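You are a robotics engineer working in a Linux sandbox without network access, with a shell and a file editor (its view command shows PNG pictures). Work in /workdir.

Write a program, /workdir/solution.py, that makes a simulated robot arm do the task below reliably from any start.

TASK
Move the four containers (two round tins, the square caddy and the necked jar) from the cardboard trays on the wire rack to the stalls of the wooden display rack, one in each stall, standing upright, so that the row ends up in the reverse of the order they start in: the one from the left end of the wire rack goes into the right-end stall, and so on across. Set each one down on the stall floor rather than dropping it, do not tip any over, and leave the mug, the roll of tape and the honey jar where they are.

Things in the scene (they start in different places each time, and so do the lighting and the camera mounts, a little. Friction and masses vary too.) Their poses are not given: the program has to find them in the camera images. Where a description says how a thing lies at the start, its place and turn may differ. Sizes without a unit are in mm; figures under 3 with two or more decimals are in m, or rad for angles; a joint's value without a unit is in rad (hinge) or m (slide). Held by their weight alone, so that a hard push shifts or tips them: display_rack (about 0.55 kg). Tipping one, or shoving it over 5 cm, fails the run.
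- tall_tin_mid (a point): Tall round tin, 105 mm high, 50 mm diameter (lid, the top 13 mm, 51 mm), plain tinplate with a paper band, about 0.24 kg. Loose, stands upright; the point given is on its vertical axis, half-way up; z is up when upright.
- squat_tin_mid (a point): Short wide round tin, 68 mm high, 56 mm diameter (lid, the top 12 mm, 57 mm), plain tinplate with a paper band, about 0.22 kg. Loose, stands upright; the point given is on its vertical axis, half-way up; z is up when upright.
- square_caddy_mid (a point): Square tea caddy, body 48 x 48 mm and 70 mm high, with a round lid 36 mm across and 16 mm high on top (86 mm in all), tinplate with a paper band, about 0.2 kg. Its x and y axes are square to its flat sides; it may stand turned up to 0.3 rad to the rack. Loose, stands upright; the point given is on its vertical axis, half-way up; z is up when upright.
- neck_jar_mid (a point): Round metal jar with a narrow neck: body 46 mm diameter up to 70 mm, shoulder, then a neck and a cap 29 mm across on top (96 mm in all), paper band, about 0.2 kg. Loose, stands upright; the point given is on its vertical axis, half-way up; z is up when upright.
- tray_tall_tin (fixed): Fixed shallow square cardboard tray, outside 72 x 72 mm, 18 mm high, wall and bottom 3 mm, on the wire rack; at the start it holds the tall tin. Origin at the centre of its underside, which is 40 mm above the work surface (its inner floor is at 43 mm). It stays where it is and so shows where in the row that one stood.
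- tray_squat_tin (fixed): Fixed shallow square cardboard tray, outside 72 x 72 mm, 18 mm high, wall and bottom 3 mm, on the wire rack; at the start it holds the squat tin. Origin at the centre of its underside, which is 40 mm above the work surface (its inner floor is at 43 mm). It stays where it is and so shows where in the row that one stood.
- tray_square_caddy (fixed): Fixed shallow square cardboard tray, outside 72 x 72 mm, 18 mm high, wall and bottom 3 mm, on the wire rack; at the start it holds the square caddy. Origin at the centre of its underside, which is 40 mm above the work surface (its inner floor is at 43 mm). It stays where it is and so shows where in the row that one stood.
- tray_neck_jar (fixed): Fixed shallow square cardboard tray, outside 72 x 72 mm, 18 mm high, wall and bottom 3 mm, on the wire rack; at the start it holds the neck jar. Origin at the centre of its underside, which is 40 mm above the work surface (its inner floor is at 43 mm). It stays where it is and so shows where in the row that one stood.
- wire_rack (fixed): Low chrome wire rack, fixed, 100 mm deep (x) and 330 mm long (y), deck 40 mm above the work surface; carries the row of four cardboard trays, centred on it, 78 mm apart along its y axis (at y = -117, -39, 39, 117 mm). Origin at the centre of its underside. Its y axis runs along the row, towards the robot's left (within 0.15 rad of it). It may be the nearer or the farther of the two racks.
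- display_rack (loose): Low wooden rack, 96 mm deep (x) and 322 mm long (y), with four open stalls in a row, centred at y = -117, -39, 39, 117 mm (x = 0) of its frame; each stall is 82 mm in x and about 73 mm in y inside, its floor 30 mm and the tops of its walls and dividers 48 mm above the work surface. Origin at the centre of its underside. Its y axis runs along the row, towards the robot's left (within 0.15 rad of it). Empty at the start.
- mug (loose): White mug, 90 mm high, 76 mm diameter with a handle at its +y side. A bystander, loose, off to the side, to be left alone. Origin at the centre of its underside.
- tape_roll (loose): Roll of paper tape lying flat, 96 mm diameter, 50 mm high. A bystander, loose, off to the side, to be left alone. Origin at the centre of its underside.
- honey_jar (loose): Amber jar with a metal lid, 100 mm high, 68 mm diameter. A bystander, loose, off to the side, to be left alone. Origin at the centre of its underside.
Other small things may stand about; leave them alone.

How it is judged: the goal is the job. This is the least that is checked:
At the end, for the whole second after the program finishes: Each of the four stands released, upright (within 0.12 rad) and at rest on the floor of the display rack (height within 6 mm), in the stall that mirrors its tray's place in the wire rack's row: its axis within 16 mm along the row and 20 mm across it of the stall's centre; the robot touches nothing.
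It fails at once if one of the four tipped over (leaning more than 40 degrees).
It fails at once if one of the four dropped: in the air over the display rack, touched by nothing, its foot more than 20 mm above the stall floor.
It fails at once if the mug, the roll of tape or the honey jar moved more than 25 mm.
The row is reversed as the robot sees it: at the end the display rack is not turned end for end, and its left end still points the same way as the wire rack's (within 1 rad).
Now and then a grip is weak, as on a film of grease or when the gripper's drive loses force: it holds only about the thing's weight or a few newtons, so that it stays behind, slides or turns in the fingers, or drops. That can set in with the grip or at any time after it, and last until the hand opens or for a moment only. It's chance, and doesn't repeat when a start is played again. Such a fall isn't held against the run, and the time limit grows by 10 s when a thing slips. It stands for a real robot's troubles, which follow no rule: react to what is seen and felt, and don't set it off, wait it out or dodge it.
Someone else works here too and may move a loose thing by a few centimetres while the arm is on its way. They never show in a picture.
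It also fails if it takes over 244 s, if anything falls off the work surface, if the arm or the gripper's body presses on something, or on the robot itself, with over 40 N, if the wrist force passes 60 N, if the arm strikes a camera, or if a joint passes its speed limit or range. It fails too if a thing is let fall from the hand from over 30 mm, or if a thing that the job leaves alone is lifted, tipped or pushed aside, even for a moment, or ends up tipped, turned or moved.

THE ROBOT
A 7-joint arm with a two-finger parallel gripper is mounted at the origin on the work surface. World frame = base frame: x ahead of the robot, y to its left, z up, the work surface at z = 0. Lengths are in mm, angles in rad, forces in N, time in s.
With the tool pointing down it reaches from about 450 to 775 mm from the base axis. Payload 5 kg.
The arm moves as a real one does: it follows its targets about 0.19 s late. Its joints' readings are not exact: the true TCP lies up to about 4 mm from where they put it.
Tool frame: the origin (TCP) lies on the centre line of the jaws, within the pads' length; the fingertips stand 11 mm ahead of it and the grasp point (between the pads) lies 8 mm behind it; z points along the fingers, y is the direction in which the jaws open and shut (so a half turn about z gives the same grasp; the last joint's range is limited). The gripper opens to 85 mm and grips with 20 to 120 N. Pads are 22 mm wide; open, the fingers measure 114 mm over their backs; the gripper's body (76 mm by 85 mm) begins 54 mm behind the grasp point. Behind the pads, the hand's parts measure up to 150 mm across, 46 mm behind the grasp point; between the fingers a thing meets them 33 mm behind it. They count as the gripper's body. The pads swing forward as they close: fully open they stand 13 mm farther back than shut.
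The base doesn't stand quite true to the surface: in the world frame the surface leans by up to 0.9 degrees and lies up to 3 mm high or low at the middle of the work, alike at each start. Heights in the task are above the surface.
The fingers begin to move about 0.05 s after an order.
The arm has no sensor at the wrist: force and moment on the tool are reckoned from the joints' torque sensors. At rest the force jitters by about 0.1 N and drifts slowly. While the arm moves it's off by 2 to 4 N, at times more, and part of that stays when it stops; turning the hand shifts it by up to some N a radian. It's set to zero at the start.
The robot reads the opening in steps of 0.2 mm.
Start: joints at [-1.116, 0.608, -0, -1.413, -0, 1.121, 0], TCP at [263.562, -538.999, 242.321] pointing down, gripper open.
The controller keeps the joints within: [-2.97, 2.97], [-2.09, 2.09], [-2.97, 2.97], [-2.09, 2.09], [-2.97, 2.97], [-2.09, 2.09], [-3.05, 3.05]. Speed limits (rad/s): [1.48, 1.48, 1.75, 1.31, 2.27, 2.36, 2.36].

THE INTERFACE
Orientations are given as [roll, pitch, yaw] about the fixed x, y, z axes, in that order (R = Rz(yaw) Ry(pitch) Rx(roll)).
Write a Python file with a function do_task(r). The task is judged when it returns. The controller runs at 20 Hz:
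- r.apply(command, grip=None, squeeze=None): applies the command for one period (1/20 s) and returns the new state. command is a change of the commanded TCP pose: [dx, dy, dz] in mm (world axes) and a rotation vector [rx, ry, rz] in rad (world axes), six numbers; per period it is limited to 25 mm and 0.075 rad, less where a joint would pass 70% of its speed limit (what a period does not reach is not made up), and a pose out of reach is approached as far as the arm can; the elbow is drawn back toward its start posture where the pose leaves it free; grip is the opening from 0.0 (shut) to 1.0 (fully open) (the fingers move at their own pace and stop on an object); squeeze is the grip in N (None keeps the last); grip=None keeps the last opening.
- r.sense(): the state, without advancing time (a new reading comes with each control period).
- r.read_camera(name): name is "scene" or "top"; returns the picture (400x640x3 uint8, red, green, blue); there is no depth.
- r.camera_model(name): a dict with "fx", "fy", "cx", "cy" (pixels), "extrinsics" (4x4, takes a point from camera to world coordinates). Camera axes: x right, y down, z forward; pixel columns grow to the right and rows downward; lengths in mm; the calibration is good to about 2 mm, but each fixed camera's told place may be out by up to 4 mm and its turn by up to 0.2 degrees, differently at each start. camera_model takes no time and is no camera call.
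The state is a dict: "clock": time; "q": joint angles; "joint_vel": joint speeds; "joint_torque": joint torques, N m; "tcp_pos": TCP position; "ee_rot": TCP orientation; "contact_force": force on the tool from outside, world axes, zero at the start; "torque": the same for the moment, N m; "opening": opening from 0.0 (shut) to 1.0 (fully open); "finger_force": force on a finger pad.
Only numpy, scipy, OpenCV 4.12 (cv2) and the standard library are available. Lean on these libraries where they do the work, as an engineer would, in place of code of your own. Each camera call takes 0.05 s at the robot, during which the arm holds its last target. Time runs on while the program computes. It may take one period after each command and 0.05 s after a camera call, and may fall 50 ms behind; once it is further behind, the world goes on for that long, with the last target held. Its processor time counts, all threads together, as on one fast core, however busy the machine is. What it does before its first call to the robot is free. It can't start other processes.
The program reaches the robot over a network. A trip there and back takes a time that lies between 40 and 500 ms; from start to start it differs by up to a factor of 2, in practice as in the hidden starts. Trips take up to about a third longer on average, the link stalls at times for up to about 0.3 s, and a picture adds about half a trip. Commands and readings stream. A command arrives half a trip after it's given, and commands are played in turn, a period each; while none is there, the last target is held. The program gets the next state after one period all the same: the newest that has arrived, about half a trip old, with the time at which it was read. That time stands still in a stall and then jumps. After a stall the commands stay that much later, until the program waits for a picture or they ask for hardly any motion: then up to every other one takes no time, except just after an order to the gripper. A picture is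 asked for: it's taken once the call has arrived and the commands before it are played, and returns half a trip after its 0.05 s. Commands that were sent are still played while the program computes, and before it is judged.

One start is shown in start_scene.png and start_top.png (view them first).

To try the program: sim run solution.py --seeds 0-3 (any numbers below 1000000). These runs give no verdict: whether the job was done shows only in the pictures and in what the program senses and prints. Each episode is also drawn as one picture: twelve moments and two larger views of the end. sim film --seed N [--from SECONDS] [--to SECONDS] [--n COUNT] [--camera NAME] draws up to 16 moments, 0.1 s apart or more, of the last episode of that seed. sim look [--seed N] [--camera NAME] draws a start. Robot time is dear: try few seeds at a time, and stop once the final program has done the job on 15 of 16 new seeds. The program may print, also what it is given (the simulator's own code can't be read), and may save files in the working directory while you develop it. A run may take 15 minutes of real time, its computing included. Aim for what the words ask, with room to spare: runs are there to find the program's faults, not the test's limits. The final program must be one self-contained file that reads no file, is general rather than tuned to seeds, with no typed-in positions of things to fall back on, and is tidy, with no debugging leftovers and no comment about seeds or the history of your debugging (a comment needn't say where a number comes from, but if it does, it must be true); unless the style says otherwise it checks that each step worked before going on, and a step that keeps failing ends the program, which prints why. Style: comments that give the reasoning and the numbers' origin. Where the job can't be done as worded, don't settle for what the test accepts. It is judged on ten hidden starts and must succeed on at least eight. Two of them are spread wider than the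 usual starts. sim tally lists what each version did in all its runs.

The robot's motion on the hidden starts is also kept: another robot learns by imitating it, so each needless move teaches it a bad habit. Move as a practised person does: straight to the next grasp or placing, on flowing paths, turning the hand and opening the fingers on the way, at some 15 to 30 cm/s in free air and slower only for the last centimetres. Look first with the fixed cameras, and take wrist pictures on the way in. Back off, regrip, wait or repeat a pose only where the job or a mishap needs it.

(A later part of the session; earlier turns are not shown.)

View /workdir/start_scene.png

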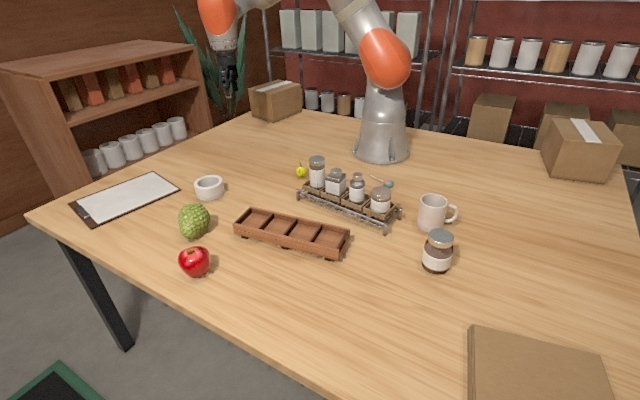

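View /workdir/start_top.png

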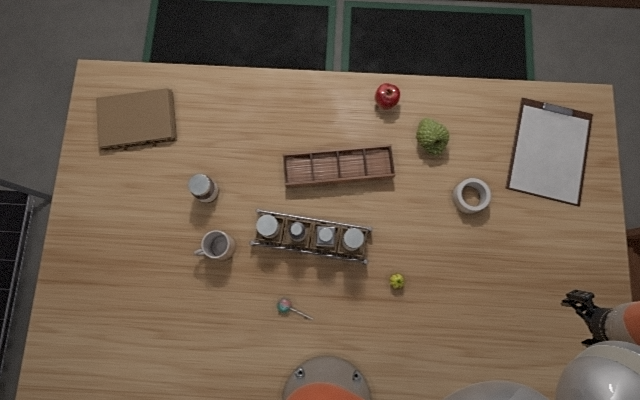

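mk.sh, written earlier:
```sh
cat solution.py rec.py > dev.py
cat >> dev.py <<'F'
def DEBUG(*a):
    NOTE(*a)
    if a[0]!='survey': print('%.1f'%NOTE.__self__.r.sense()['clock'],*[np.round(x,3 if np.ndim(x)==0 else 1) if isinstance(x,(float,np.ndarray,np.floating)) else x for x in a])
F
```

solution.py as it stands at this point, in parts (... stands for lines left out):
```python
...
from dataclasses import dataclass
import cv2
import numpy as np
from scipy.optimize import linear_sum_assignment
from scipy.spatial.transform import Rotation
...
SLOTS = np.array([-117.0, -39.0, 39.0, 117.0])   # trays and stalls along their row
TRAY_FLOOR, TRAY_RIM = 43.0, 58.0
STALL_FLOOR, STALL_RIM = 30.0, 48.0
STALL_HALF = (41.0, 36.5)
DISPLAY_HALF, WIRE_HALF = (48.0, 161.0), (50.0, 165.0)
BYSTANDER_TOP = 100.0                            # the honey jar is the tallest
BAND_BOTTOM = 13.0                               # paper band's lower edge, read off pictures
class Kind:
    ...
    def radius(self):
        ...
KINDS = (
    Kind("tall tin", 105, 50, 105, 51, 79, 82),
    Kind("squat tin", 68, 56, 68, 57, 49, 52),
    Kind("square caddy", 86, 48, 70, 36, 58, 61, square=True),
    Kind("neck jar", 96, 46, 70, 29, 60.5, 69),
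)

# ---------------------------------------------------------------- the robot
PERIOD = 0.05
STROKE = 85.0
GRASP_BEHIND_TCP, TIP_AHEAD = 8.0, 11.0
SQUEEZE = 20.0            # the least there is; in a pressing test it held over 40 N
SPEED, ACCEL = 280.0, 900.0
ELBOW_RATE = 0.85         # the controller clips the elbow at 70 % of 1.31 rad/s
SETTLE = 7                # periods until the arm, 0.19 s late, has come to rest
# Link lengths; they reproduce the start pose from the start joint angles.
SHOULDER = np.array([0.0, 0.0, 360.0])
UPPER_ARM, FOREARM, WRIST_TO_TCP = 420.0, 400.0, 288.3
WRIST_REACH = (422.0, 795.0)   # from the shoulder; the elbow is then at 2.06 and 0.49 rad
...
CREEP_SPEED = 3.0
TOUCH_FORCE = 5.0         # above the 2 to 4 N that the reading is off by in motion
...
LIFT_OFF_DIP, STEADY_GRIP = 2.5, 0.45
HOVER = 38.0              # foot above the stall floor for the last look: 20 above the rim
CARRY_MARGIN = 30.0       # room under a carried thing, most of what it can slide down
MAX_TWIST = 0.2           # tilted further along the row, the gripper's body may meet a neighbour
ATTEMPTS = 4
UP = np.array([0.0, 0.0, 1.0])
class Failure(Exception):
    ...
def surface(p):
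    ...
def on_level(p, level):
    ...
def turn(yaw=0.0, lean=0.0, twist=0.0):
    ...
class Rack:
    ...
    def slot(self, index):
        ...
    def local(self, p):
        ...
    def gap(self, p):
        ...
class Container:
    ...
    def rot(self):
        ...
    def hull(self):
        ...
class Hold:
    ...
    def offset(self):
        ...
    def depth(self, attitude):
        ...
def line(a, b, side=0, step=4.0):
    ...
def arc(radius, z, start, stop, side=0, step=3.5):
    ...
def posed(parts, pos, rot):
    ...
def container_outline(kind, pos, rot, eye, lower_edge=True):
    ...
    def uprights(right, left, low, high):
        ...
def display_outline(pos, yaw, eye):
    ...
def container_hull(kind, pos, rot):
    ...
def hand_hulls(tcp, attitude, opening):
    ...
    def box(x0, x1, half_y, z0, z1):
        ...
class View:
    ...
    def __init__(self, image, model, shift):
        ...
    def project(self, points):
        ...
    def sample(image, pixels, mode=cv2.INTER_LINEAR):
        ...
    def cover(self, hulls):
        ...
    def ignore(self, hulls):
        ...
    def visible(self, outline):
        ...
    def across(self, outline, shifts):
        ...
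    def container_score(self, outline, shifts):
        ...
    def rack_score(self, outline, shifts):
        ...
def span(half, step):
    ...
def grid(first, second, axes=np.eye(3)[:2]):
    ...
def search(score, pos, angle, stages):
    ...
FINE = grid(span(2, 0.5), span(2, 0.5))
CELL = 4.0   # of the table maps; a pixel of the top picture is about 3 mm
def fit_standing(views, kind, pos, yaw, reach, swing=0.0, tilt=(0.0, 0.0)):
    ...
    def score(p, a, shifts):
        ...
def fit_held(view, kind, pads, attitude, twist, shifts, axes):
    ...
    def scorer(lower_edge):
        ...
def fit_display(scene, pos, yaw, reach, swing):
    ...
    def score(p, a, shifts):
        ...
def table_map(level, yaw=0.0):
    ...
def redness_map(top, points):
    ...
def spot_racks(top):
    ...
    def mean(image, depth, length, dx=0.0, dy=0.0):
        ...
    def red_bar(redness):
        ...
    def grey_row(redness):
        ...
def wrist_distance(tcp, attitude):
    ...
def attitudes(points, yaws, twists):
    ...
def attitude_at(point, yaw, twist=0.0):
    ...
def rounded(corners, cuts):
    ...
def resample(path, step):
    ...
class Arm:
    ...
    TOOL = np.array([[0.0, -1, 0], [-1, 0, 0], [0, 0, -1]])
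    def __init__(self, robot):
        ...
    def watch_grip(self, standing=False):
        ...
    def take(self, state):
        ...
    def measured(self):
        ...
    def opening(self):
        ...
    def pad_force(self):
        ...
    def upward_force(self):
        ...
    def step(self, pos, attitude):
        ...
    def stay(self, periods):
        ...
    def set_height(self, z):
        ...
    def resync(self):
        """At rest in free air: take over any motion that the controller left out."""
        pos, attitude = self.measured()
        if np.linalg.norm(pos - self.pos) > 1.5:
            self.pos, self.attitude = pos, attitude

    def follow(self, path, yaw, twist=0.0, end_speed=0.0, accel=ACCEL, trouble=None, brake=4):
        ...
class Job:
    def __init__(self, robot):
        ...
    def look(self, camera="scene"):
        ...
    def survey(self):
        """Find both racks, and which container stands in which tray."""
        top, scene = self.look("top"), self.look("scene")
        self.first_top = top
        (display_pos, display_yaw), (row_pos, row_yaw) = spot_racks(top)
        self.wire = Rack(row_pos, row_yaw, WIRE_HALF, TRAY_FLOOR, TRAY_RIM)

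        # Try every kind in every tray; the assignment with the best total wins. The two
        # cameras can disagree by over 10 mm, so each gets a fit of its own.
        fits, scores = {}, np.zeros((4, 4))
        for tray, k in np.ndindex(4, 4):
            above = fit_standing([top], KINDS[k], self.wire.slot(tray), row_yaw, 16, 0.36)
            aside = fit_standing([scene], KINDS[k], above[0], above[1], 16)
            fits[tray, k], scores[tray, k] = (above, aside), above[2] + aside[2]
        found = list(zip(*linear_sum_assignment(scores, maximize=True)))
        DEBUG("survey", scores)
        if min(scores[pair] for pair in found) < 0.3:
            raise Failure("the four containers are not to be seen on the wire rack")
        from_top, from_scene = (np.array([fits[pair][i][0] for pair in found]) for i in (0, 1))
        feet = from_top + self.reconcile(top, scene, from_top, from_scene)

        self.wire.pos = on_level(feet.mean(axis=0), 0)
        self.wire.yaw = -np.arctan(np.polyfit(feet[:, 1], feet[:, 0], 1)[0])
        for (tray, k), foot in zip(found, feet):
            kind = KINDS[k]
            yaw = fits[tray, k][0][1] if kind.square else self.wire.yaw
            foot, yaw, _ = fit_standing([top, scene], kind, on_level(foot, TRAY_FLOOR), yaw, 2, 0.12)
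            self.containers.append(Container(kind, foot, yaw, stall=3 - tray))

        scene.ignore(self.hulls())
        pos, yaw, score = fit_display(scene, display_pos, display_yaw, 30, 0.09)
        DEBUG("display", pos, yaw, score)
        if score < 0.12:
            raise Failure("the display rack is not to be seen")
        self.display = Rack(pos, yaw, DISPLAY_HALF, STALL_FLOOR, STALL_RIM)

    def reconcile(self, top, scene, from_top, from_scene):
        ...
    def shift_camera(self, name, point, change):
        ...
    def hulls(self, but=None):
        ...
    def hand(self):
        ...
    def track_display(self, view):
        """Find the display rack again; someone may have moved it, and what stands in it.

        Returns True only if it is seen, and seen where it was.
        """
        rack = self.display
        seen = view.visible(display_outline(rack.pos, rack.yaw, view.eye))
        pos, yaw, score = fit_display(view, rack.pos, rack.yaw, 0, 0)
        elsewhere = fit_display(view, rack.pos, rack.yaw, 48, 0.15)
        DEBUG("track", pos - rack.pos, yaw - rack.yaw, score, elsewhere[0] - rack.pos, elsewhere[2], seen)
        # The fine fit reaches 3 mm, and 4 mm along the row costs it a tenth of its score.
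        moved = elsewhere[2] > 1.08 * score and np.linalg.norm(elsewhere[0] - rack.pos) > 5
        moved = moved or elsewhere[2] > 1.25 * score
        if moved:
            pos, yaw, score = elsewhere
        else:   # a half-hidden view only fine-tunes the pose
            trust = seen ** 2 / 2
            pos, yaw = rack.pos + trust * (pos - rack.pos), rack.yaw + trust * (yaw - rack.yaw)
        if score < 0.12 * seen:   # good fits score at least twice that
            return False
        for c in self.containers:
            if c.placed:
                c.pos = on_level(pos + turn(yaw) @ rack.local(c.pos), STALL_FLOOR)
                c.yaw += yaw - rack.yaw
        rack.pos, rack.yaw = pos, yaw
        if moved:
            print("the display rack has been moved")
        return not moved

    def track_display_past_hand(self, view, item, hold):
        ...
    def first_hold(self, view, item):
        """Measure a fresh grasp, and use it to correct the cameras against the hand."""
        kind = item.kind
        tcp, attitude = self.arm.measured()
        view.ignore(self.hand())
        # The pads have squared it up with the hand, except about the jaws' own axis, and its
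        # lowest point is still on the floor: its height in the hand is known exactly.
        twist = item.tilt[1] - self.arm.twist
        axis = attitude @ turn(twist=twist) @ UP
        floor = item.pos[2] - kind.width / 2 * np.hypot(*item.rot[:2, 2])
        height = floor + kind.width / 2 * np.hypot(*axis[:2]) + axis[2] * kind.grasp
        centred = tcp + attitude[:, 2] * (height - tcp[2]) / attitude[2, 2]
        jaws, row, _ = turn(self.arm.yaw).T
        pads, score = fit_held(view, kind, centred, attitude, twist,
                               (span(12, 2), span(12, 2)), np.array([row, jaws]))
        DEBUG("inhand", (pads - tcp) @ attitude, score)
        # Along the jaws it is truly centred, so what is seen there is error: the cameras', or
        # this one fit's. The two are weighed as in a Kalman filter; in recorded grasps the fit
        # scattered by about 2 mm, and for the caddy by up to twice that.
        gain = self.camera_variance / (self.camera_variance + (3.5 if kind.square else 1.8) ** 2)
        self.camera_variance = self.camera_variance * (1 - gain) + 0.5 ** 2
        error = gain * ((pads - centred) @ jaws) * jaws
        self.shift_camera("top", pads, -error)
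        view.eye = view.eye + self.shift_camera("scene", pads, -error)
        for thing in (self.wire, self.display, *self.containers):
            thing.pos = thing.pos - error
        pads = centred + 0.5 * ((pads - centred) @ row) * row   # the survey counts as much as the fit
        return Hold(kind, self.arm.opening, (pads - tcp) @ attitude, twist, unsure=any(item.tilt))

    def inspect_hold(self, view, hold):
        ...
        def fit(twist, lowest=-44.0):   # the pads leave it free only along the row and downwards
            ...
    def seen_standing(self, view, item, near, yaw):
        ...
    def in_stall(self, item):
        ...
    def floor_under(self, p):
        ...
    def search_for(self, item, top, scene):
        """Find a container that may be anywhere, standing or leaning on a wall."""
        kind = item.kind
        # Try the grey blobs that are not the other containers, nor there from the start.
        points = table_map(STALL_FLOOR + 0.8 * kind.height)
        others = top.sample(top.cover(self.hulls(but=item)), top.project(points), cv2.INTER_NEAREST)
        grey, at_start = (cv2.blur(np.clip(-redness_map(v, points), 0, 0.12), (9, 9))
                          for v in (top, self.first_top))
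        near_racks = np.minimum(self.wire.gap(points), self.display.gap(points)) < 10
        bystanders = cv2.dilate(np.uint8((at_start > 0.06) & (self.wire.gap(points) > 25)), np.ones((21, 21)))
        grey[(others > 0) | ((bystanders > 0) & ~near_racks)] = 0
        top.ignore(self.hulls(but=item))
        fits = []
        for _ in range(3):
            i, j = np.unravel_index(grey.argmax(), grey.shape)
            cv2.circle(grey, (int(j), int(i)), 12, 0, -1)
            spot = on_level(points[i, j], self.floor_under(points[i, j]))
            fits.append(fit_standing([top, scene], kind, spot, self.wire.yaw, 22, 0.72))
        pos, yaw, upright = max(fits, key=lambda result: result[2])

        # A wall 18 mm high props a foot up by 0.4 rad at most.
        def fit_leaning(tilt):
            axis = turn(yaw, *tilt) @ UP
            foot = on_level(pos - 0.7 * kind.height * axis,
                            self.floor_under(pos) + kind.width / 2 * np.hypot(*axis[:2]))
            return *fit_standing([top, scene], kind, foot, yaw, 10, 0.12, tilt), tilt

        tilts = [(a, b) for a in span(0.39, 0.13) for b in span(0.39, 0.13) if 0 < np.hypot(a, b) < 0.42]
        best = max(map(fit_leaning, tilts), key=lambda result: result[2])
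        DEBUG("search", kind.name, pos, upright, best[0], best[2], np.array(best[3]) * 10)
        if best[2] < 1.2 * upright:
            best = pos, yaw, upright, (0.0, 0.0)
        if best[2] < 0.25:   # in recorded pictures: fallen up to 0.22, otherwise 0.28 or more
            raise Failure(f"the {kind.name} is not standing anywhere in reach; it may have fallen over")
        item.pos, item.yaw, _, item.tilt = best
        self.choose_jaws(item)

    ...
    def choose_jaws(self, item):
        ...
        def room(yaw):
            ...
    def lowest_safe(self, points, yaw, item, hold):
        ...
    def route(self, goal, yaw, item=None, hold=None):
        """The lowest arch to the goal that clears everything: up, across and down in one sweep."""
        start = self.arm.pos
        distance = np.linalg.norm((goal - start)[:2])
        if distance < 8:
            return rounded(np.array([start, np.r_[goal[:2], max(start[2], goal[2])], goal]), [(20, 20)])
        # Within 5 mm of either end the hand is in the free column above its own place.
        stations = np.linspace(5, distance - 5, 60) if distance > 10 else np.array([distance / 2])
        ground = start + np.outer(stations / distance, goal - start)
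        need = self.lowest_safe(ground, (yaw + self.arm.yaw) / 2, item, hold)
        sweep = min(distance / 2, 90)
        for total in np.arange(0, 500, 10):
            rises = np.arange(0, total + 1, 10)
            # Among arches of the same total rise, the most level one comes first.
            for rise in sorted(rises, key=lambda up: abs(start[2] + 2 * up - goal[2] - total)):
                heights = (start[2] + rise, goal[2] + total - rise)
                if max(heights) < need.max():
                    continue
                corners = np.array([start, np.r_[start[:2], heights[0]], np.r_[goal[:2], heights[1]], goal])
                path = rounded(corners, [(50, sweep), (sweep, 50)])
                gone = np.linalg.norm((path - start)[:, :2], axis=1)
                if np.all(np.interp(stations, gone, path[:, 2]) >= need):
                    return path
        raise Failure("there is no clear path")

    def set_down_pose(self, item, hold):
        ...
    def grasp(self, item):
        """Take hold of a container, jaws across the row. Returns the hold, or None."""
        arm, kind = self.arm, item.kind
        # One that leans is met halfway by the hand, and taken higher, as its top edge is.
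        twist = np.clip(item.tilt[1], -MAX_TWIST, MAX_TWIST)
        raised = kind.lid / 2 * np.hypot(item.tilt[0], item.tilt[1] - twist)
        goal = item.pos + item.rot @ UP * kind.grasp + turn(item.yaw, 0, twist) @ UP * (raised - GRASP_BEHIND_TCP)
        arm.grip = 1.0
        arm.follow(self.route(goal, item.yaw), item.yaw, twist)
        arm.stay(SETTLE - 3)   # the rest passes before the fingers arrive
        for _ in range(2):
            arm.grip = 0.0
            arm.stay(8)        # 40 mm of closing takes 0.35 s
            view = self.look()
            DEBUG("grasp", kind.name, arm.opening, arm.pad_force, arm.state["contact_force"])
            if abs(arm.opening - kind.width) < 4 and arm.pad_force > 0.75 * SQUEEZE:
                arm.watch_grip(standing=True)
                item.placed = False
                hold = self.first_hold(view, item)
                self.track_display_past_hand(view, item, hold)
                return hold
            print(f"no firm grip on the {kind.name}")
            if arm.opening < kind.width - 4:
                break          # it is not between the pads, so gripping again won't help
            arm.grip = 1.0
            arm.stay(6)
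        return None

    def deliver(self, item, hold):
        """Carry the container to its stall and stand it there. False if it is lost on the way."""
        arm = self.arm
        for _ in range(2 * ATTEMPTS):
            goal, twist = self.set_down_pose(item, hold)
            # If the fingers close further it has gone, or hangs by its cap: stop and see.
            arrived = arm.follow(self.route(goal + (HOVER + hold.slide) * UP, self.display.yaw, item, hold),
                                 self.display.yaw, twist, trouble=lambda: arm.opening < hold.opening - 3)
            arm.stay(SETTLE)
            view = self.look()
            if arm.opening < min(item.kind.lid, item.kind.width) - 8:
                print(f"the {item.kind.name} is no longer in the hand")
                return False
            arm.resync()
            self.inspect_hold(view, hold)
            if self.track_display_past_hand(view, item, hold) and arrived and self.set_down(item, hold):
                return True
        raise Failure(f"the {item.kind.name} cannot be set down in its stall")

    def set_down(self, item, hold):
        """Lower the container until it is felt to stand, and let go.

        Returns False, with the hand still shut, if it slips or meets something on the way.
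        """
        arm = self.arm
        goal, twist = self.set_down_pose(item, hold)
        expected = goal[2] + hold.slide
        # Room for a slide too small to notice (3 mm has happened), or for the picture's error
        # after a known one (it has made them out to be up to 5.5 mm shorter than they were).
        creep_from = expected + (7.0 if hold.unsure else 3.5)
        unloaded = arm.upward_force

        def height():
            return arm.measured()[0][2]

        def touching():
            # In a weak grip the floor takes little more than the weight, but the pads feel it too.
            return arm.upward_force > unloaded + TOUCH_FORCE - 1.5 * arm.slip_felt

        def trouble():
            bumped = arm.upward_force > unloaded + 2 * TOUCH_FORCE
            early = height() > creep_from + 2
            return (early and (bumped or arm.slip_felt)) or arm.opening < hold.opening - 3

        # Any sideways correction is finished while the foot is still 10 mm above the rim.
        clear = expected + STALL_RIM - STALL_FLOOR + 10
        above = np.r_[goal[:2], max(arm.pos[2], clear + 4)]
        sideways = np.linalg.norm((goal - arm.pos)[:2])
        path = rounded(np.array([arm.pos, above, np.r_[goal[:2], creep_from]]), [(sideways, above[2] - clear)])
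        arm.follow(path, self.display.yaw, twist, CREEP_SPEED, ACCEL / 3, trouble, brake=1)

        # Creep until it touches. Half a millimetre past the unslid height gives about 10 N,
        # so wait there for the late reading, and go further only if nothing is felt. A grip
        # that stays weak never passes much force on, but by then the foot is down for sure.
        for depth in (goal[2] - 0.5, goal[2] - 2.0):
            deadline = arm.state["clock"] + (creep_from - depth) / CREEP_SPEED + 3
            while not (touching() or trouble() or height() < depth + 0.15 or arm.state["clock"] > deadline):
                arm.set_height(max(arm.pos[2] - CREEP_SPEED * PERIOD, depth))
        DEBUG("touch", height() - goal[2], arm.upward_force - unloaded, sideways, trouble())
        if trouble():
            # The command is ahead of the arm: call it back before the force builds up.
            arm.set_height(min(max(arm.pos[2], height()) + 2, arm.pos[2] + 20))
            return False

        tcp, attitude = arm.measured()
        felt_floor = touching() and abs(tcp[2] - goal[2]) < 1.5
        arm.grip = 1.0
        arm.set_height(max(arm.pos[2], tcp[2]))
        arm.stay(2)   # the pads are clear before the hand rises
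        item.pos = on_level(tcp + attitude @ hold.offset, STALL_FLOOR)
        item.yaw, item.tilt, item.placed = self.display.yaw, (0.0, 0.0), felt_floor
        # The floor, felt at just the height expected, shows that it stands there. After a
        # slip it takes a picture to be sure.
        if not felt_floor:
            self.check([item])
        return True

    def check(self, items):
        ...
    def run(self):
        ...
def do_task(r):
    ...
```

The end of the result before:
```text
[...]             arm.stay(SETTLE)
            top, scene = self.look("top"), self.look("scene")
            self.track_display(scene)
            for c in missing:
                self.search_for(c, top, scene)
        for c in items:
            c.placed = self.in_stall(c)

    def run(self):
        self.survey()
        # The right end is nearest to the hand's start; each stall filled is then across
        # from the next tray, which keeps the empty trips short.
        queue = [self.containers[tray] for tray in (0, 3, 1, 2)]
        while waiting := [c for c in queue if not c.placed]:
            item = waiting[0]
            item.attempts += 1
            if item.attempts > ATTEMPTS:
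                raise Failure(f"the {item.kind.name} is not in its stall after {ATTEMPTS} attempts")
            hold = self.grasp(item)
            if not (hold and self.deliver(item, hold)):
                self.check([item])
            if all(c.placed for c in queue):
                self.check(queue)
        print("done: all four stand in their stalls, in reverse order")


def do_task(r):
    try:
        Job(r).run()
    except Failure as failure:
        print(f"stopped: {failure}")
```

```bash
cd /workdir; python3 - <<'E'
import pickle,numpy as np,itertools
np.set_printoptions(precision=2,suppress=True,linewidth=200)
M=[];res=[];Q=[];V=[];jv=[];sc=[];tr=[]
for n in range(9,41):
    L=pickle.load(open('logs/l%03d.pkl'%n,'rb'));p=L[0][2]['tcp_pos'].copy();r=[]
    for e in L[1:]:
        if e[0]=='a': p=p+e[1][:3];Q.append(e[-1]['q']);V.append(np.linalg.norm(e[1][:3])*20)
        if e[0]=='n' and e[1][0]=='survey':
            S=e[1][1];t=sorted(((sum(S[i,q[i]] for i in range(4)),min(S[i,q[i]] for i in range(4))) for q in itertools.permutations(range(4))),reverse=True);M.append((t[0][0]-t[1][0],t[0][1]))
        if e[0]=='n' and e[1][0]=='display': sc.append(e[1][3])
        if e[0]=='n' and e[1][0]=='track' and len(e[1])==7: tr.append(max(e[1][3],e[1][5])/e[1][6])
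        if e[0]=='n' and e[1][0] in('grasp','hold'): r.append(np.linalg.norm(e[-1]['tcp_pos']-p));jv.append(abs(e[-1]['joint_vel']).max())
    res.append(max(r))
print('id margin, weakest',np.min(M,0));print('cmd residual',np.array(res));print('jv',np.max(jv),'display score',min(sc),'track',np.sort(tr)[:5]);print(np.min(Q,0),np.max(Q,0),max(V))
E
```

```text
id margin, weakest [0.43 0.48]
cmd residual [0.39 0.28 0.33 0.34 0.33 0.33 0.49 0.39 0.27 0.21 0.27 0.39 0.33 0.33 0.37 4.12 0.24 0.27 0.33 0.25 0.35 0.46 0.34 0.3  0.28 0.31 0.3  0.25 0.32 0.35 0.3  0.36]
jv 0.009073251967744993 display score 0.33114767 track [0.28 0.29 0.29 0.3  0.3 ]
[-1.12  0.25 -0.33 -2.06 -0.32  0.51 -0.06] [ 0.62  1.18  0.19 -0.78  0.2   1.31  2.43] 279.98116543348965
```

```bash
cd /workdir; python3 - <<'E'
s=open('work.py').read()
def rep(a,b):
    global s
    assert s.count(a)==1,(s.count(a),a)
    s=s.replace(a,b)
rep("        if np.linalg.norm(pos - self.pos) > 1.5:","        if np.linalg.norm(pos - self.pos) > 1.5 and np.abs(self.state[\"joint_vel\"]).max() < 0.02:")
rep("""        bystanders = cv2.dilate(np.uint8((at_start > 0.06) & (self.wire.gap(points) > 25)), np.ones((21, 21)))
""","""        bystanders = np.uint8((at_start > 0.06) & (self.wire.gap(points) > 25))
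        bystanders = cv2.dilate(bystanders, np.ones((21, 21)))   # they may have been moved a little
""")
rep("""        tilts = [(a, b) for a in span(0.39, 0.13) for b in span(0.39, 0.13) if 0 < np.hypot(a, b) < 0.42]
""","""        angles = span(0.39, 0.13)
        tilts = [(a, b) for a in angles for b in angles if 0 < np.hypot(a, b) < 0.42]
""")
rep("""                corners = np.array([start, np.r_[start[:2], heights[0]], np.r_[goal[:2], heights[1]], goal])
""","""                corners = np.array([start, start + rise * UP, goal + (total - rise) * UP, goal])
""")
rep("""                heights = (start[2] + rise, goal[2] + total - rise)
                if max(heights) < need.max():
                    continue
                corners = np.array([start, start + rise * UP, goal + (total - rise) * UP, goal])
""","""                corners = np.array([start, start + rise * UP, goal + (total - rise) * UP, goal])
                if corners[:, 2].max() < need.max():
                    continue
""")
rep("""        goal = item.pos + item.rot @ UP * kind.grasp + turn(item.yaw, 0, twist) @ UP * (raised - GRASP_BEHIND_TCP)
""","""        goal = (item.pos + item.rot @ UP * kind.grasp
                + turn(item.yaw, 0, twist) @ UP * (raised - GRASP_BEHIND_TCP))
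""")
rep("""            # If the fingers close further it has gone, or hangs by its cap: stop and see.
            arrived = arm.follow(self.route(goal + (HOVER + hold.slide) * UP, self.display.yaw, item, hold),
                                 self.display.yaw, twist, trouble=lambda: arm.opening < hold.opening - 3)
""","""            path = self.route(goal + (HOVER + hold.slide) * UP, self.display.yaw, item, hold)
            # If the fingers close further it has gone, or hangs by its cap: stop and see.
            arrived = arm.follow(path, self.display.yaw, twist,
                                 trouble=lambda: arm.opening < hold.opening - 3)
""")
rep("""            if self.track_display_past_hand(view, item, hold) and arrived and self.set_down(item, hold):
""","""            # A rack that has been moved is followed and looked at again; it may still be moving.
            rack_in_place = self.track_display_past_hand(view, item, hold)
            if arrived and rack_in_place and self.set_down(item, hold):
""")
rep("""        path = rounded(np.array([arm.pos, above, np.r_[goal[:2], creep_from]]), [(sideways, above[2] - clear)])
""","""        corners = np.array([arm.pos, above, np.r_[goal[:2], creep_from]])
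        path = rounded(corners, [(sideways, above[2] - clear)])
""")
rep("""            while not (touching() or trouble() or height() < depth + 0.15 or arm.state["clock"] > deadline):
""","""            while (height() > depth + 0.15 and arm.state["clock"] < deadline
                   and not (touching() or trouble())):
""")
rep("""        # The floor, felt at just the height expected, shows that it stands there. After a
        # slip it takes a picture to be sure.""","""        # The floor, felt at just the height expected, shows that it stands there. Otherwise
        # it takes a picture to be sure.""")
rep("        if min(scores[pair] for pair in found) < 0.3:","        if min(scores[pair] for pair in found) < 0.25:   # half the weakest recorded fit")
rep("        if score < 0.12:\n","        if score < 0.12:   # recorded fits scored 0.3 or more\n")
rep("        moved = elsewhere[2] > 1.08 * score and np.linalg.norm(elsewhere[0] - rack.pos) > 5\n        moved = moved or elsewhere[2] > 1.25 * score\n",
    "        far = np.linalg.norm(elsewhere[0] - rack.pos) > 5\n        moved = elsewhere[2] > (1.08 if far else 1.25) * score\n")
rep("        pads, score = fit_held(view, kind, centred, attitude, twist,\n                               (span","        pads, score = fit_held(view, kind, centred, attitude, twist,\n                               (span")
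rep("            arm.stay(8)        # 40 mm of closing takes 0.35 s","            arm.stay(8)        # they shut at about 130 mm/s")
rep("SQUEEZE = 20.0            # the least there is; in a pressing test it held over 40 N","SQUEEZE = 20.0            # the least there is; in a pressing test nothing slid at 40 N")
open('work.py','w').write(s)
s=''.join(l for l in s.splitlines(True) if not l.strip().startswith('DEBUG('))
s=s.replace("        pads, score = fit_held(view, kind, centred, attitude, twist,\n                               (span","        pads, _ = fit_held(view, kind, centred, attitude, twist,\n                           (span")
open('solution.py','w').write(s)
E
sed -i 's/cat solution.py/cat work.py/' mk.sh; python3 -m py_compile solution.py; sed -n '1,/^class Job/p' solution.py | sed -n '1,135p;400,620p'
```

```bash
cd /workdir; sim run solution.py --seeds 300-307 | tee out3.txt
```

```text
"""Move four containers from the wire rack to the display rack, reversing the row.

Both fixed cameras survey the table while the arm is still out of the way. After that
the arm hides the work from the top camera, so the scene camera does the checking: one
picture as the fingers shut (where is the container in the hand?) and one just above
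the stall (has it slipped, has the rack been moved?). Poses come from fitting outline
models to the pictures' edges. Lengths are in mm, angles in rad, forces in N.
"""
from dataclasses import dataclass

import cv2
import numpy as np
from scipy.optimize import linear_sum_assignment
from scipy.spatial.transform import Rotation

cv2.setNumThreads(1)

# ---------------------------------------------------------------- the things
# Sizes are from the task's description unless a comment says otherwise.
SLOTS = np.array([-117.0, -39.0, 39.0, 117.0])   # trays and stalls along their row
TRAY_FLOOR, TRAY_RIM = 43.0, 58.0
STALL_FLOOR, STALL_RIM = 30.0, 48.0
STALL_HALF = (41.0, 36.5)
DISPLAY_HALF, WIRE_HALF = (48.0, 161.0), (50.0, 165.0)
BYSTANDER_TOP = 100.0                            # the honey jar is the tallest
BAND_BOTTOM = 13.0                               # paper band's lower edge, read off pictures


@dataclass(frozen=True)
class Kind:
    name: str
    height: float
    width: float      # of the body
    shoulder: float   # height at which the body's full width ends
    lid: float        # diameter of the lid or cap
    band_top: float   # read off pictures
    grasp: float      # height of the grasp point above the foot
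    square: bool = False

    @property
    def radius(self):
        """Radius of the circle that holds the thing, seen from above."""
        return self.width / 2 * (np.sqrt(2) if self.square else 1.0)


# The grasp point is above the centre of mass, so that a thing hangs upright, and at most
# 27 mm below the top (the palm is at 33 mm), which still puts the pads on the body of
# the caddy and the jar. The squat tin is taken high enough for the gripper's body
# (54 mm further up) to stay above the tall tin next door.
KINDS = (
    Kind("tall tin", 105, 50, 105, 51, 79, 82),
    Kind("squat tin", 68, 56, 68, 57, 49, 52),
    Kind("square caddy", 86, 48, 70, 36, 58, 61, square=True),
    Kind("neck jar", 96, 46, 70, 29, 60.5, 69),
)

# ---------------------------------------------------------------- the robot
PERIOD = 0.05
STROKE = 85.0
GRASP_BEHIND_TCP, TIP_AHEAD = 8.0, 11.0
SQUEEZE = 20.0            # the least there is; in a pressing test nothing slid at 40 N
SPEED, ACCEL = 280.0, 900.0
ELBOW_RATE = 0.85         # the controller clips the elbow at 70 % of 1.31 rad/s
SETTLE = 7                # periods until the arm, 0.19 s late, has come to rest
# Link lengths; they reproduce the start pose from the start joint angles.
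SHOULDER = np.array([0.0, 0.0, 360.0])
UPPER_ARM, FOREARM, WRIST_TO_TCP = 420.0, 400.0, 288.3
WRIST_REACH = (422.0, 795.0)   # from the shoulder; the elbow is then at 2.06 and 0.49 rad

# Contact is stiff (about 20 N/mm) and is felt about half a second late, so the last
# millimetres are crept: 3 mm/s overshoots by about 1.5 mm, or 30 N.
CREEP_SPEED = 3.0
TOUCH_FORCE = 5.0         # above the 2 to 4 N that the reading is off by in motion
# A slip shows in the pad force. In recorded holds that force shifted by up to 1.5 N as the
# thing left the floor and then stayed within 0.3 N; a slip moved it by 0.5 N to 15 N.
LIFT_OFF_DIP, STEADY_GRIP = 2.5, 0.45
HOVER = 38.0              # foot above the stall floor for the last look: 20 above the rim
CARRY_MARGIN = 30.0       # room under a carried thing, most of what it can slide down
MAX_TWIST = 0.2           # tilted further along the row, the gripper's body may meet a neighbour
ATTEMPTS = 4

UP = np.array([0.0, 0.0, 1.0])


class Failure(Exception):
    """The job cannot be carried on."""


def surface(p):
    """Height of the work surface under p, in the arm's own coordinates.

    The lean of the base is the same at every start. The plane was fitted to the heights
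    at which the arm touched lids and stall floors, and matches them within 0.4 mm.
    """
    p = np.asarray(p)
    return -1.65 - 0.0038 * (p[..., 0] - 550.0) - 0.0073 * p[..., 1]


def on_level(p, level):
    """The point over p that lies `level` above the work surface."""
    return np.array([p[0], p[1], surface(p) + level])


def turn(yaw=0.0, lean=0.0, twist=0.0):
    """Rotation matrix: yaw about z, lean about the row (y), twist about the jaw axis (x)."""
    return Rotation.from_euler("xyz", [twist, lean, yaw]).as_matrix()


@dataclass
class Rack:
    pos: np.ndarray
    yaw: float
    half: tuple
    floor: float
    rim: float

    def slot(self, index):
        return on_level(self.pos + turn(self.yaw) @ [0, SLOTS[index], 0], self.floor)

    def local(self, p):
        return (p - self.pos) @ turn(self.yaw)

    def gap(self, p):
        """Horizontal distance from the rack's footprint, zero inside it."""
        outside = np.maximum(np.abs(self.local(p)[..., :2]) - self.half, 0)
        return np.linalg.norm(outside, axis=-1)


@dataclass(eq=False)
class Container:
    kind: Kind
    pos: np.ndarray       # centre of its foot
    yaw: float            # of its flat sides; for a round one, the direction to grip it in
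    stall: int            # where it has to go
    tilt: tuple = (0.0, 0.0)   # lean and twist, if it has come to rest against a wall

    pads, _, best = search(scorer(True), pads, 0.0, [(grid(*shifts, axes), [0.0])])
    pads, _, _ = search(scorer(False), pads, 0.0, [(grid(span(2, 0.5), span(4, 0.5), axes), [0.0])])
    return pads, best


def fit_display(scene, pos, yaw, reach, swing):
    """Fit the display rack. From the top, its dividers merge with their shadows and seem up
    to 5 mm out of place, so only the scene camera is used."""
    def score(p, a, shifts):
        return scene.rack_score(display_outline(on_level(p, 0), a, scene.eye), shifts)

    pos, yaw, best = search(score, pos, yaw, [
        (grid(span(reach, 3), span(reach, 3)), span(swing, 0.03)),
        (grid(span(3, 0.75), span(3, 0.75)), span(0.018, 0.006))])
    return on_level(pos, 0), yaw, best


def table_map(level, yaw=0.0):
    """A grid of points, CELL apart, that covers the arm's reach at a given height."""
    x, y = np.meshgrid(span(310, CELL), span(520, CELL), indexing="ij")
    return np.dstack([x, y, np.full_like(x, level)]) @ turn(yaw).T + [620.0, 0.0, 0.0]


def redness_map(top, points):
    """Redness at these points, relative to the table's."""
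    redness = top.sample(top.redness, top.project(points))
    return redness - np.median(redness[::4, ::4])


def spot_racks(top):
    """Rough (position, yaw) of the display rack and of the row of containers.

    The top picture is resampled to a map of the table, once for each trial yaw. The
    display rack is a red bar on it and the containers a grey one.
    """
    def mean(image, depth, length, dx=0.0, dy=0.0):
        """Mean over a box of this depth and length, offset by (dx, dy)."""
        blurred = cv2.blur(image, (int(length / CELL) | 1, int(depth / CELL) | 1))
        return cv2.warpAffine(blurred, np.float32([[1, 0, -dy / CELL], [0, 1, -dx / CELL]]),
                              image.shape[::-1], borderMode=cv2.BORDER_REPLICATE)

    # Redness relative to the table is clipped, so that fruit counts no more than a rack.
    def red_bar(redness):
        red = np.clip(redness, -0.02, 0.1)
        return mean(red, 96, 322) - 0.7 * mean(red, 140, 366)

    def grey_row(redness):
        grey = np.clip(-redness, 0, 0.12)
        lids = np.mean([mean(grey, 40, 40, dy=dy) for dy in SLOTS], axis=0)
        beside = np.maximum(mean(grey, 40, 290, dx=80), mean(grey, 40, 290, dx=-80))
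        return lids + mean(grey, 40, 290) - 2 * beside

    spots = []
    for rate, level in ((red_bar, STALL_RIM - 4), (grey_row, TRAY_FLOOR + 70)):
        trials = []
        for yaw in span(0.4, 0.05):
            points = table_map(level, yaw)
            rating = rate(redness_map(top, points))
            best = np.unravel_index(rating.argmax(), rating.shape)
            trials.append((rating[best], on_level(points[best], 0), yaw))
        spots.append(max(trials, key=lambda trial: trial[0])[1:])
    return spots


# ---------------------------------------------------------------- motion
def wrist_distance(tcp, attitude):
    return np.linalg.norm(tcp + WRIST_TO_TCP * attitude[..., 2] - SHOULDER, axis=-1)


def attitudes(points, yaws, twists):
    """The hand's upright frame at each point: plumb, except for the little lean about
    the row that keeps the wrist in reach when a rack stands very near or very far."""
    leans = np.zeros(len(points))
    for _ in range(4):
        frames = Rotation.from_euler("xyz", np.c_[twists, leans, yaws]).as_matrix()
        distance = wrist_distance(points, frames)
        leans += (np.clip(distance, *WRIST_REACH) - distance) / (0.9 * WRIST_TO_TCP)
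        leans = np.clip(leans, -0.2, 0.2)   # under half of what tips the tall tin over
    return frames


def attitude_at(point, yaw, twist=0.0):
    return attitudes(point[None], [yaw], [twist])[0]


def rounded(corners, cuts):
    """A path through corner points, each corner replaced by a parabola that begins and
    ends the given distances from it."""
    u = np.linspace(0, 1, 24)[:, None]
    path = [corners[:1]]
    for before, corner, after, (cut_in, cut_out) in zip(corners, corners[1:], corners[2:], cuts):
        a, b = (corner + (end - corner) * min(cut / (np.linalg.norm(end - corner) + 1e-9), 1)
                for end, cut in ((before, cut_in), (after, cut_out)))
        path.append((1 - u) ** 2 * a + 2 * u * (1 - u) * corner + u ** 2 * b)
    return np.vstack(path + [corners[-1:]])


def resample(path, step):
    """Evenly spaced points on a path, and their distances along it."""
    along = np.r_[0, np.cumsum(np.linalg.norm(np.diff(path, axis=0), axis=1) + 1e-9)]
    even = np.linspace(0, along[-1], max(int(along[-1] / step), 8))
    return np.column_stack([np.interp(even, along, c) for c in path.T]), even


class Arm:
    """Streams commands and keeps track of the commanded pose."""

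    # Columns: the tool's axes in the hand's upright frame (fingers down, jaws along x).
    TOOL = np.array([[0.0, -1, 0], [-1, 0, 0], [0, 0, -1]])

    def __init__(self, robot):
        self.robot = robot
        self.grip = 1.0
        self.state = robot.sense()
        self.pos, self.attitude = self.measured()
        self.twist, _, self.yaw = Rotation.from_matrix(self.attitude).as_euler("xyz")
        self.watch_grip()

    def watch_grip(self, standing=False):
        """Start afresh to look out for a slip; `standing` if the thing is yet to be lifted."""
        self.slip_felt = False
        self.usual_force = self.pad_force
        self.lift_off = self.state["tcp_pos"][2] + 20 if standing else None

    def take(self, state):
        self.state = state
        change = self.pad_force - self.usual_force
        if self.lift_off is None:
            self.slip_felt |= abs(change) > STEADY_GRIP
        elif state["tcp_pos"][2] < self.lift_off:
            self.slip_felt |= change < -LIFT_OFF_DIP
        else:
            self.slip_felt |= abs(change) > 2 * LIFT_OFF_DIP or change < -LIFT_OFF_DIP
            self.usual_force, self.lift_off = self.pad_force, None

    def measured(self):
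        tool = Rotation.from_euler("xyz", self.state["ee_rot"]).as_matrix()
        return np.array(self.state["tcp_pos"], float), tool @ self.TOOL.T

    @property
    def opening(self):
        return self.state["opening"] * STROKE

    @property
    def pad_force(self):
        return self.state["finger_force"]

    @property
    def upward_force(self):
        return self.state["contact_force"][2]

    def step(self, pos, attitude):
        spin = Rotation.from_matrix(attitude @ self.attitude.T).as_rotvec()
        self.take(self.robot.apply(np.r_[pos - self.pos, spin], grip=self.grip, squeeze=SQUEEZE))
        self.pos, self.attitude = pos, attitude

    def stay(self, periods):
        for _ in range(periods):
            self.step(self.pos, self.attitude)

    def set_height(self, z):
        self.step(np.r_[self.pos[:2], z], self.attitude)

    def resync(self):
        """At rest in free air: take over any motion that the controller left out."""
        pos, attitude = self.measured()
        if np.linalg.norm(pos - self.pos) > 1.5 and np.abs(self.state["joint_vel"]).max() < 0.02:
            self.pos, self.attitude = pos, attitude

    def follow(self, path, yaw, twist=0.0, end_speed=0.0, accel=ACCEL, trouble=None, brake=4):
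        """Run along a path as fast as speed, acceleration and the elbow allow, turning the
        hand on the way. Once trouble() is true, stops in `brake` periods and returns False."""
        points, along = resample(path, 1.5)
        ds = along[1]
        # The hand turns as it travels across, so it goes straight in and out.
        level = np.r_[0, np.cumsum(np.linalg.norm(np.diff(points[:, :2], axis=0), axis=1) + 1e-4)]
        blend = level / level[-1]
        blend = blend * blend * (3 - 2 * blend)
        yaws = self.yaw + (yaw - self.yaw) * blend
        twists = self.twist + (twist - self.twist) * blend
        frames = attitudes(points, yaws, twists)

        distance = wrist_distance(points, frames)
        elbow = np.arccos(np.clip((distance ** 2 - UPPER_ARM ** 2 - FOREARM ** 2)
                                  / (2 * UPPER_ARM * FOREARM), -1, 1))
        bend = np.linalg.norm(np.gradient(np.gradient(points, ds, axis=0), ds, axis=0), axis=1)
        turning = np.hypot(np.gradient(yaws, ds), 3 * np.gradient(twists, ds))
        speed = np.min([np.full(len(points), SPEED), np.sqrt(accel / (bend + 1e-9)),
                        ELBOW_RATE / (np.abs(np.gradient(elbow, ds)) + 1e-9),
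                        1.0 / (turning + 1e-9)], axis=0)   # 1 rad/s suits every wrist joint
        speed[0], speed[-1] = 0.0, end_speed
        gain = 2 * accel * np.abs(along[:, None] - along)
        speed = np.sqrt((speed ** 2 + gain).min(axis=1))
        times = np.r_[0, np.cumsum(2 * ds / (speed[1:] + speed[:-1]))]

        samples = np.c_[points, yaws, twists]
        tick = times[-1] / np.ceil(times[-1] / PERIOD)
        clock, pace, braking = 0.0, 1.0, False
        while clock < times[-1] - 1e-6 and pace > 0:
            clock += pace * tick
            sample = np.array([np.interp(clock, times, c) for c in samples.T])
            self.yaw, self.twist = sample[3:]
            self.step(sample[:3], attitude_at(sample[:3], self.yaw, self.twist))
            braking = braking or (trouble is not None and trouble())
            pace -= braking / brake
        return not braking


# ---------------------------------------------------------------- the job
class Job:
```

```text
seed 300: ran (45.38 s, 1.65 s of it while the program computed)
  peaks (forces smoothed over 0.04 s; joint_speed as a share of its limit): {'wrist_N': 36.19, 'joint_speed': 0.64}; upsets: ['display_rack was moved 15 mm at 4.6 s']
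  printed:
    the display rack has been moved
    no firm grip on the tall tin
    done: all four stand in their stalls, in reverse order
seed 301: ran (43.36 s, 1.63 s of it while the program computed)
  peaks (forces smoothed over 0.04 s; joint_speed as a share of its limit): {'wrist_N': 28.39, 'joint_speed': 0.63}; upsets: ['display_rack was moved 23 mm at 3.8 s']
  printed:
    the display rack has been moved
    no firm grip on the neck jar
    done: all four stand in their stalls, in reverse order
seed 302: ran (50.57 s, 1.93 s of it while the program computed)
  peaks (forces smoothed over 0.04 s; joint_speed as a share of its limit): {'wrist_N': 40.65, 'joint_speed': 0.62}; upsets: ['display_rack was moved 35 mm at 7.0 s']
  printed:
    the neck jar has slipped: 1 mm down, turned 0.00 rad
    the display rack has been moved
    the squat tin has slipped: 7 mm down, turned 0.00 rad
    done: all four stand in their stalls, in reverse order
seed 303: ran (43.18 s, 1.62 s of it while the program computed)
  peaks (forces smoothed over 0.04 s; joint_speed as a share of its limit): {'wrist_N': 42.65, 'joint_speed': 0.64}
  printed:
    done: all four stand in their stalls, in reverse order
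seed 304: ran (39.73 s, 1.68 s of it while the program computed)
  peaks (forces smoothed over 0.04 s; joint_speed as a share of its limit): {'wrist_N': 12.89, 'joint_speed': 0.64}
  printed:
    done: all four stand in their stalls, in reverse order
seed 305: ran (44.71 s, 1.73 s of it while the program computed)
  peaks (forces smoothed over 0.04 s; joint_speed as a share of its limit): {'wrist_N': 34.41, 'joint_speed': 0.65}; upsets: ['display_rack was moved 32 mm at 4.7 s']
  printed:
    the display rack has been moved
    done: all four stand in their stalls, in reverse order
seed 306: ran (46.13 s, 1.67 s of it while the program computed)
  peaks (forces smoothed over 0.04 s; joint_speed as a share of its limit): {'wrist_N': 27.2, 'joint_speed': 0.62}; upsets: ['display_rack was moved 31 mm at 3.2 s']
  printed:
    the display rack has been moved
    no firm grip on the tall tin
    done: all four stand in their stalls, in reverse order
seed 307: ran (42.18 s, 1.63 s of it while the program computed)
  peaks (forces smoothed over 0.04 s; joint_speed as a share of its limit): {'wrist_N': 19.17, 'joint_speed': 0.63}
  printed:
    done: all four stand in their stalls, in reverse order
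seed 300 drawn, picture: /workdir/pics/film_63_300.png
seed 301 drawn, picture: /workdir/pics/film_63_301.png
seed 302 drawn, picture: /workdir/pics/film_63_302.png
seed 303 drawn, picture: /workdir/pics/film_63_303.png
seed 304 drawn, picture: /workdir/pics/film_63_304.png
seed 305 drawn, picture: /workdir/pics/film_63_305.png
seed 306 drawn, picture: /workdir/pics/film_63_306.png
seed 307 drawn, picture: /workdir/pics/film_63_307.png
8 run
```

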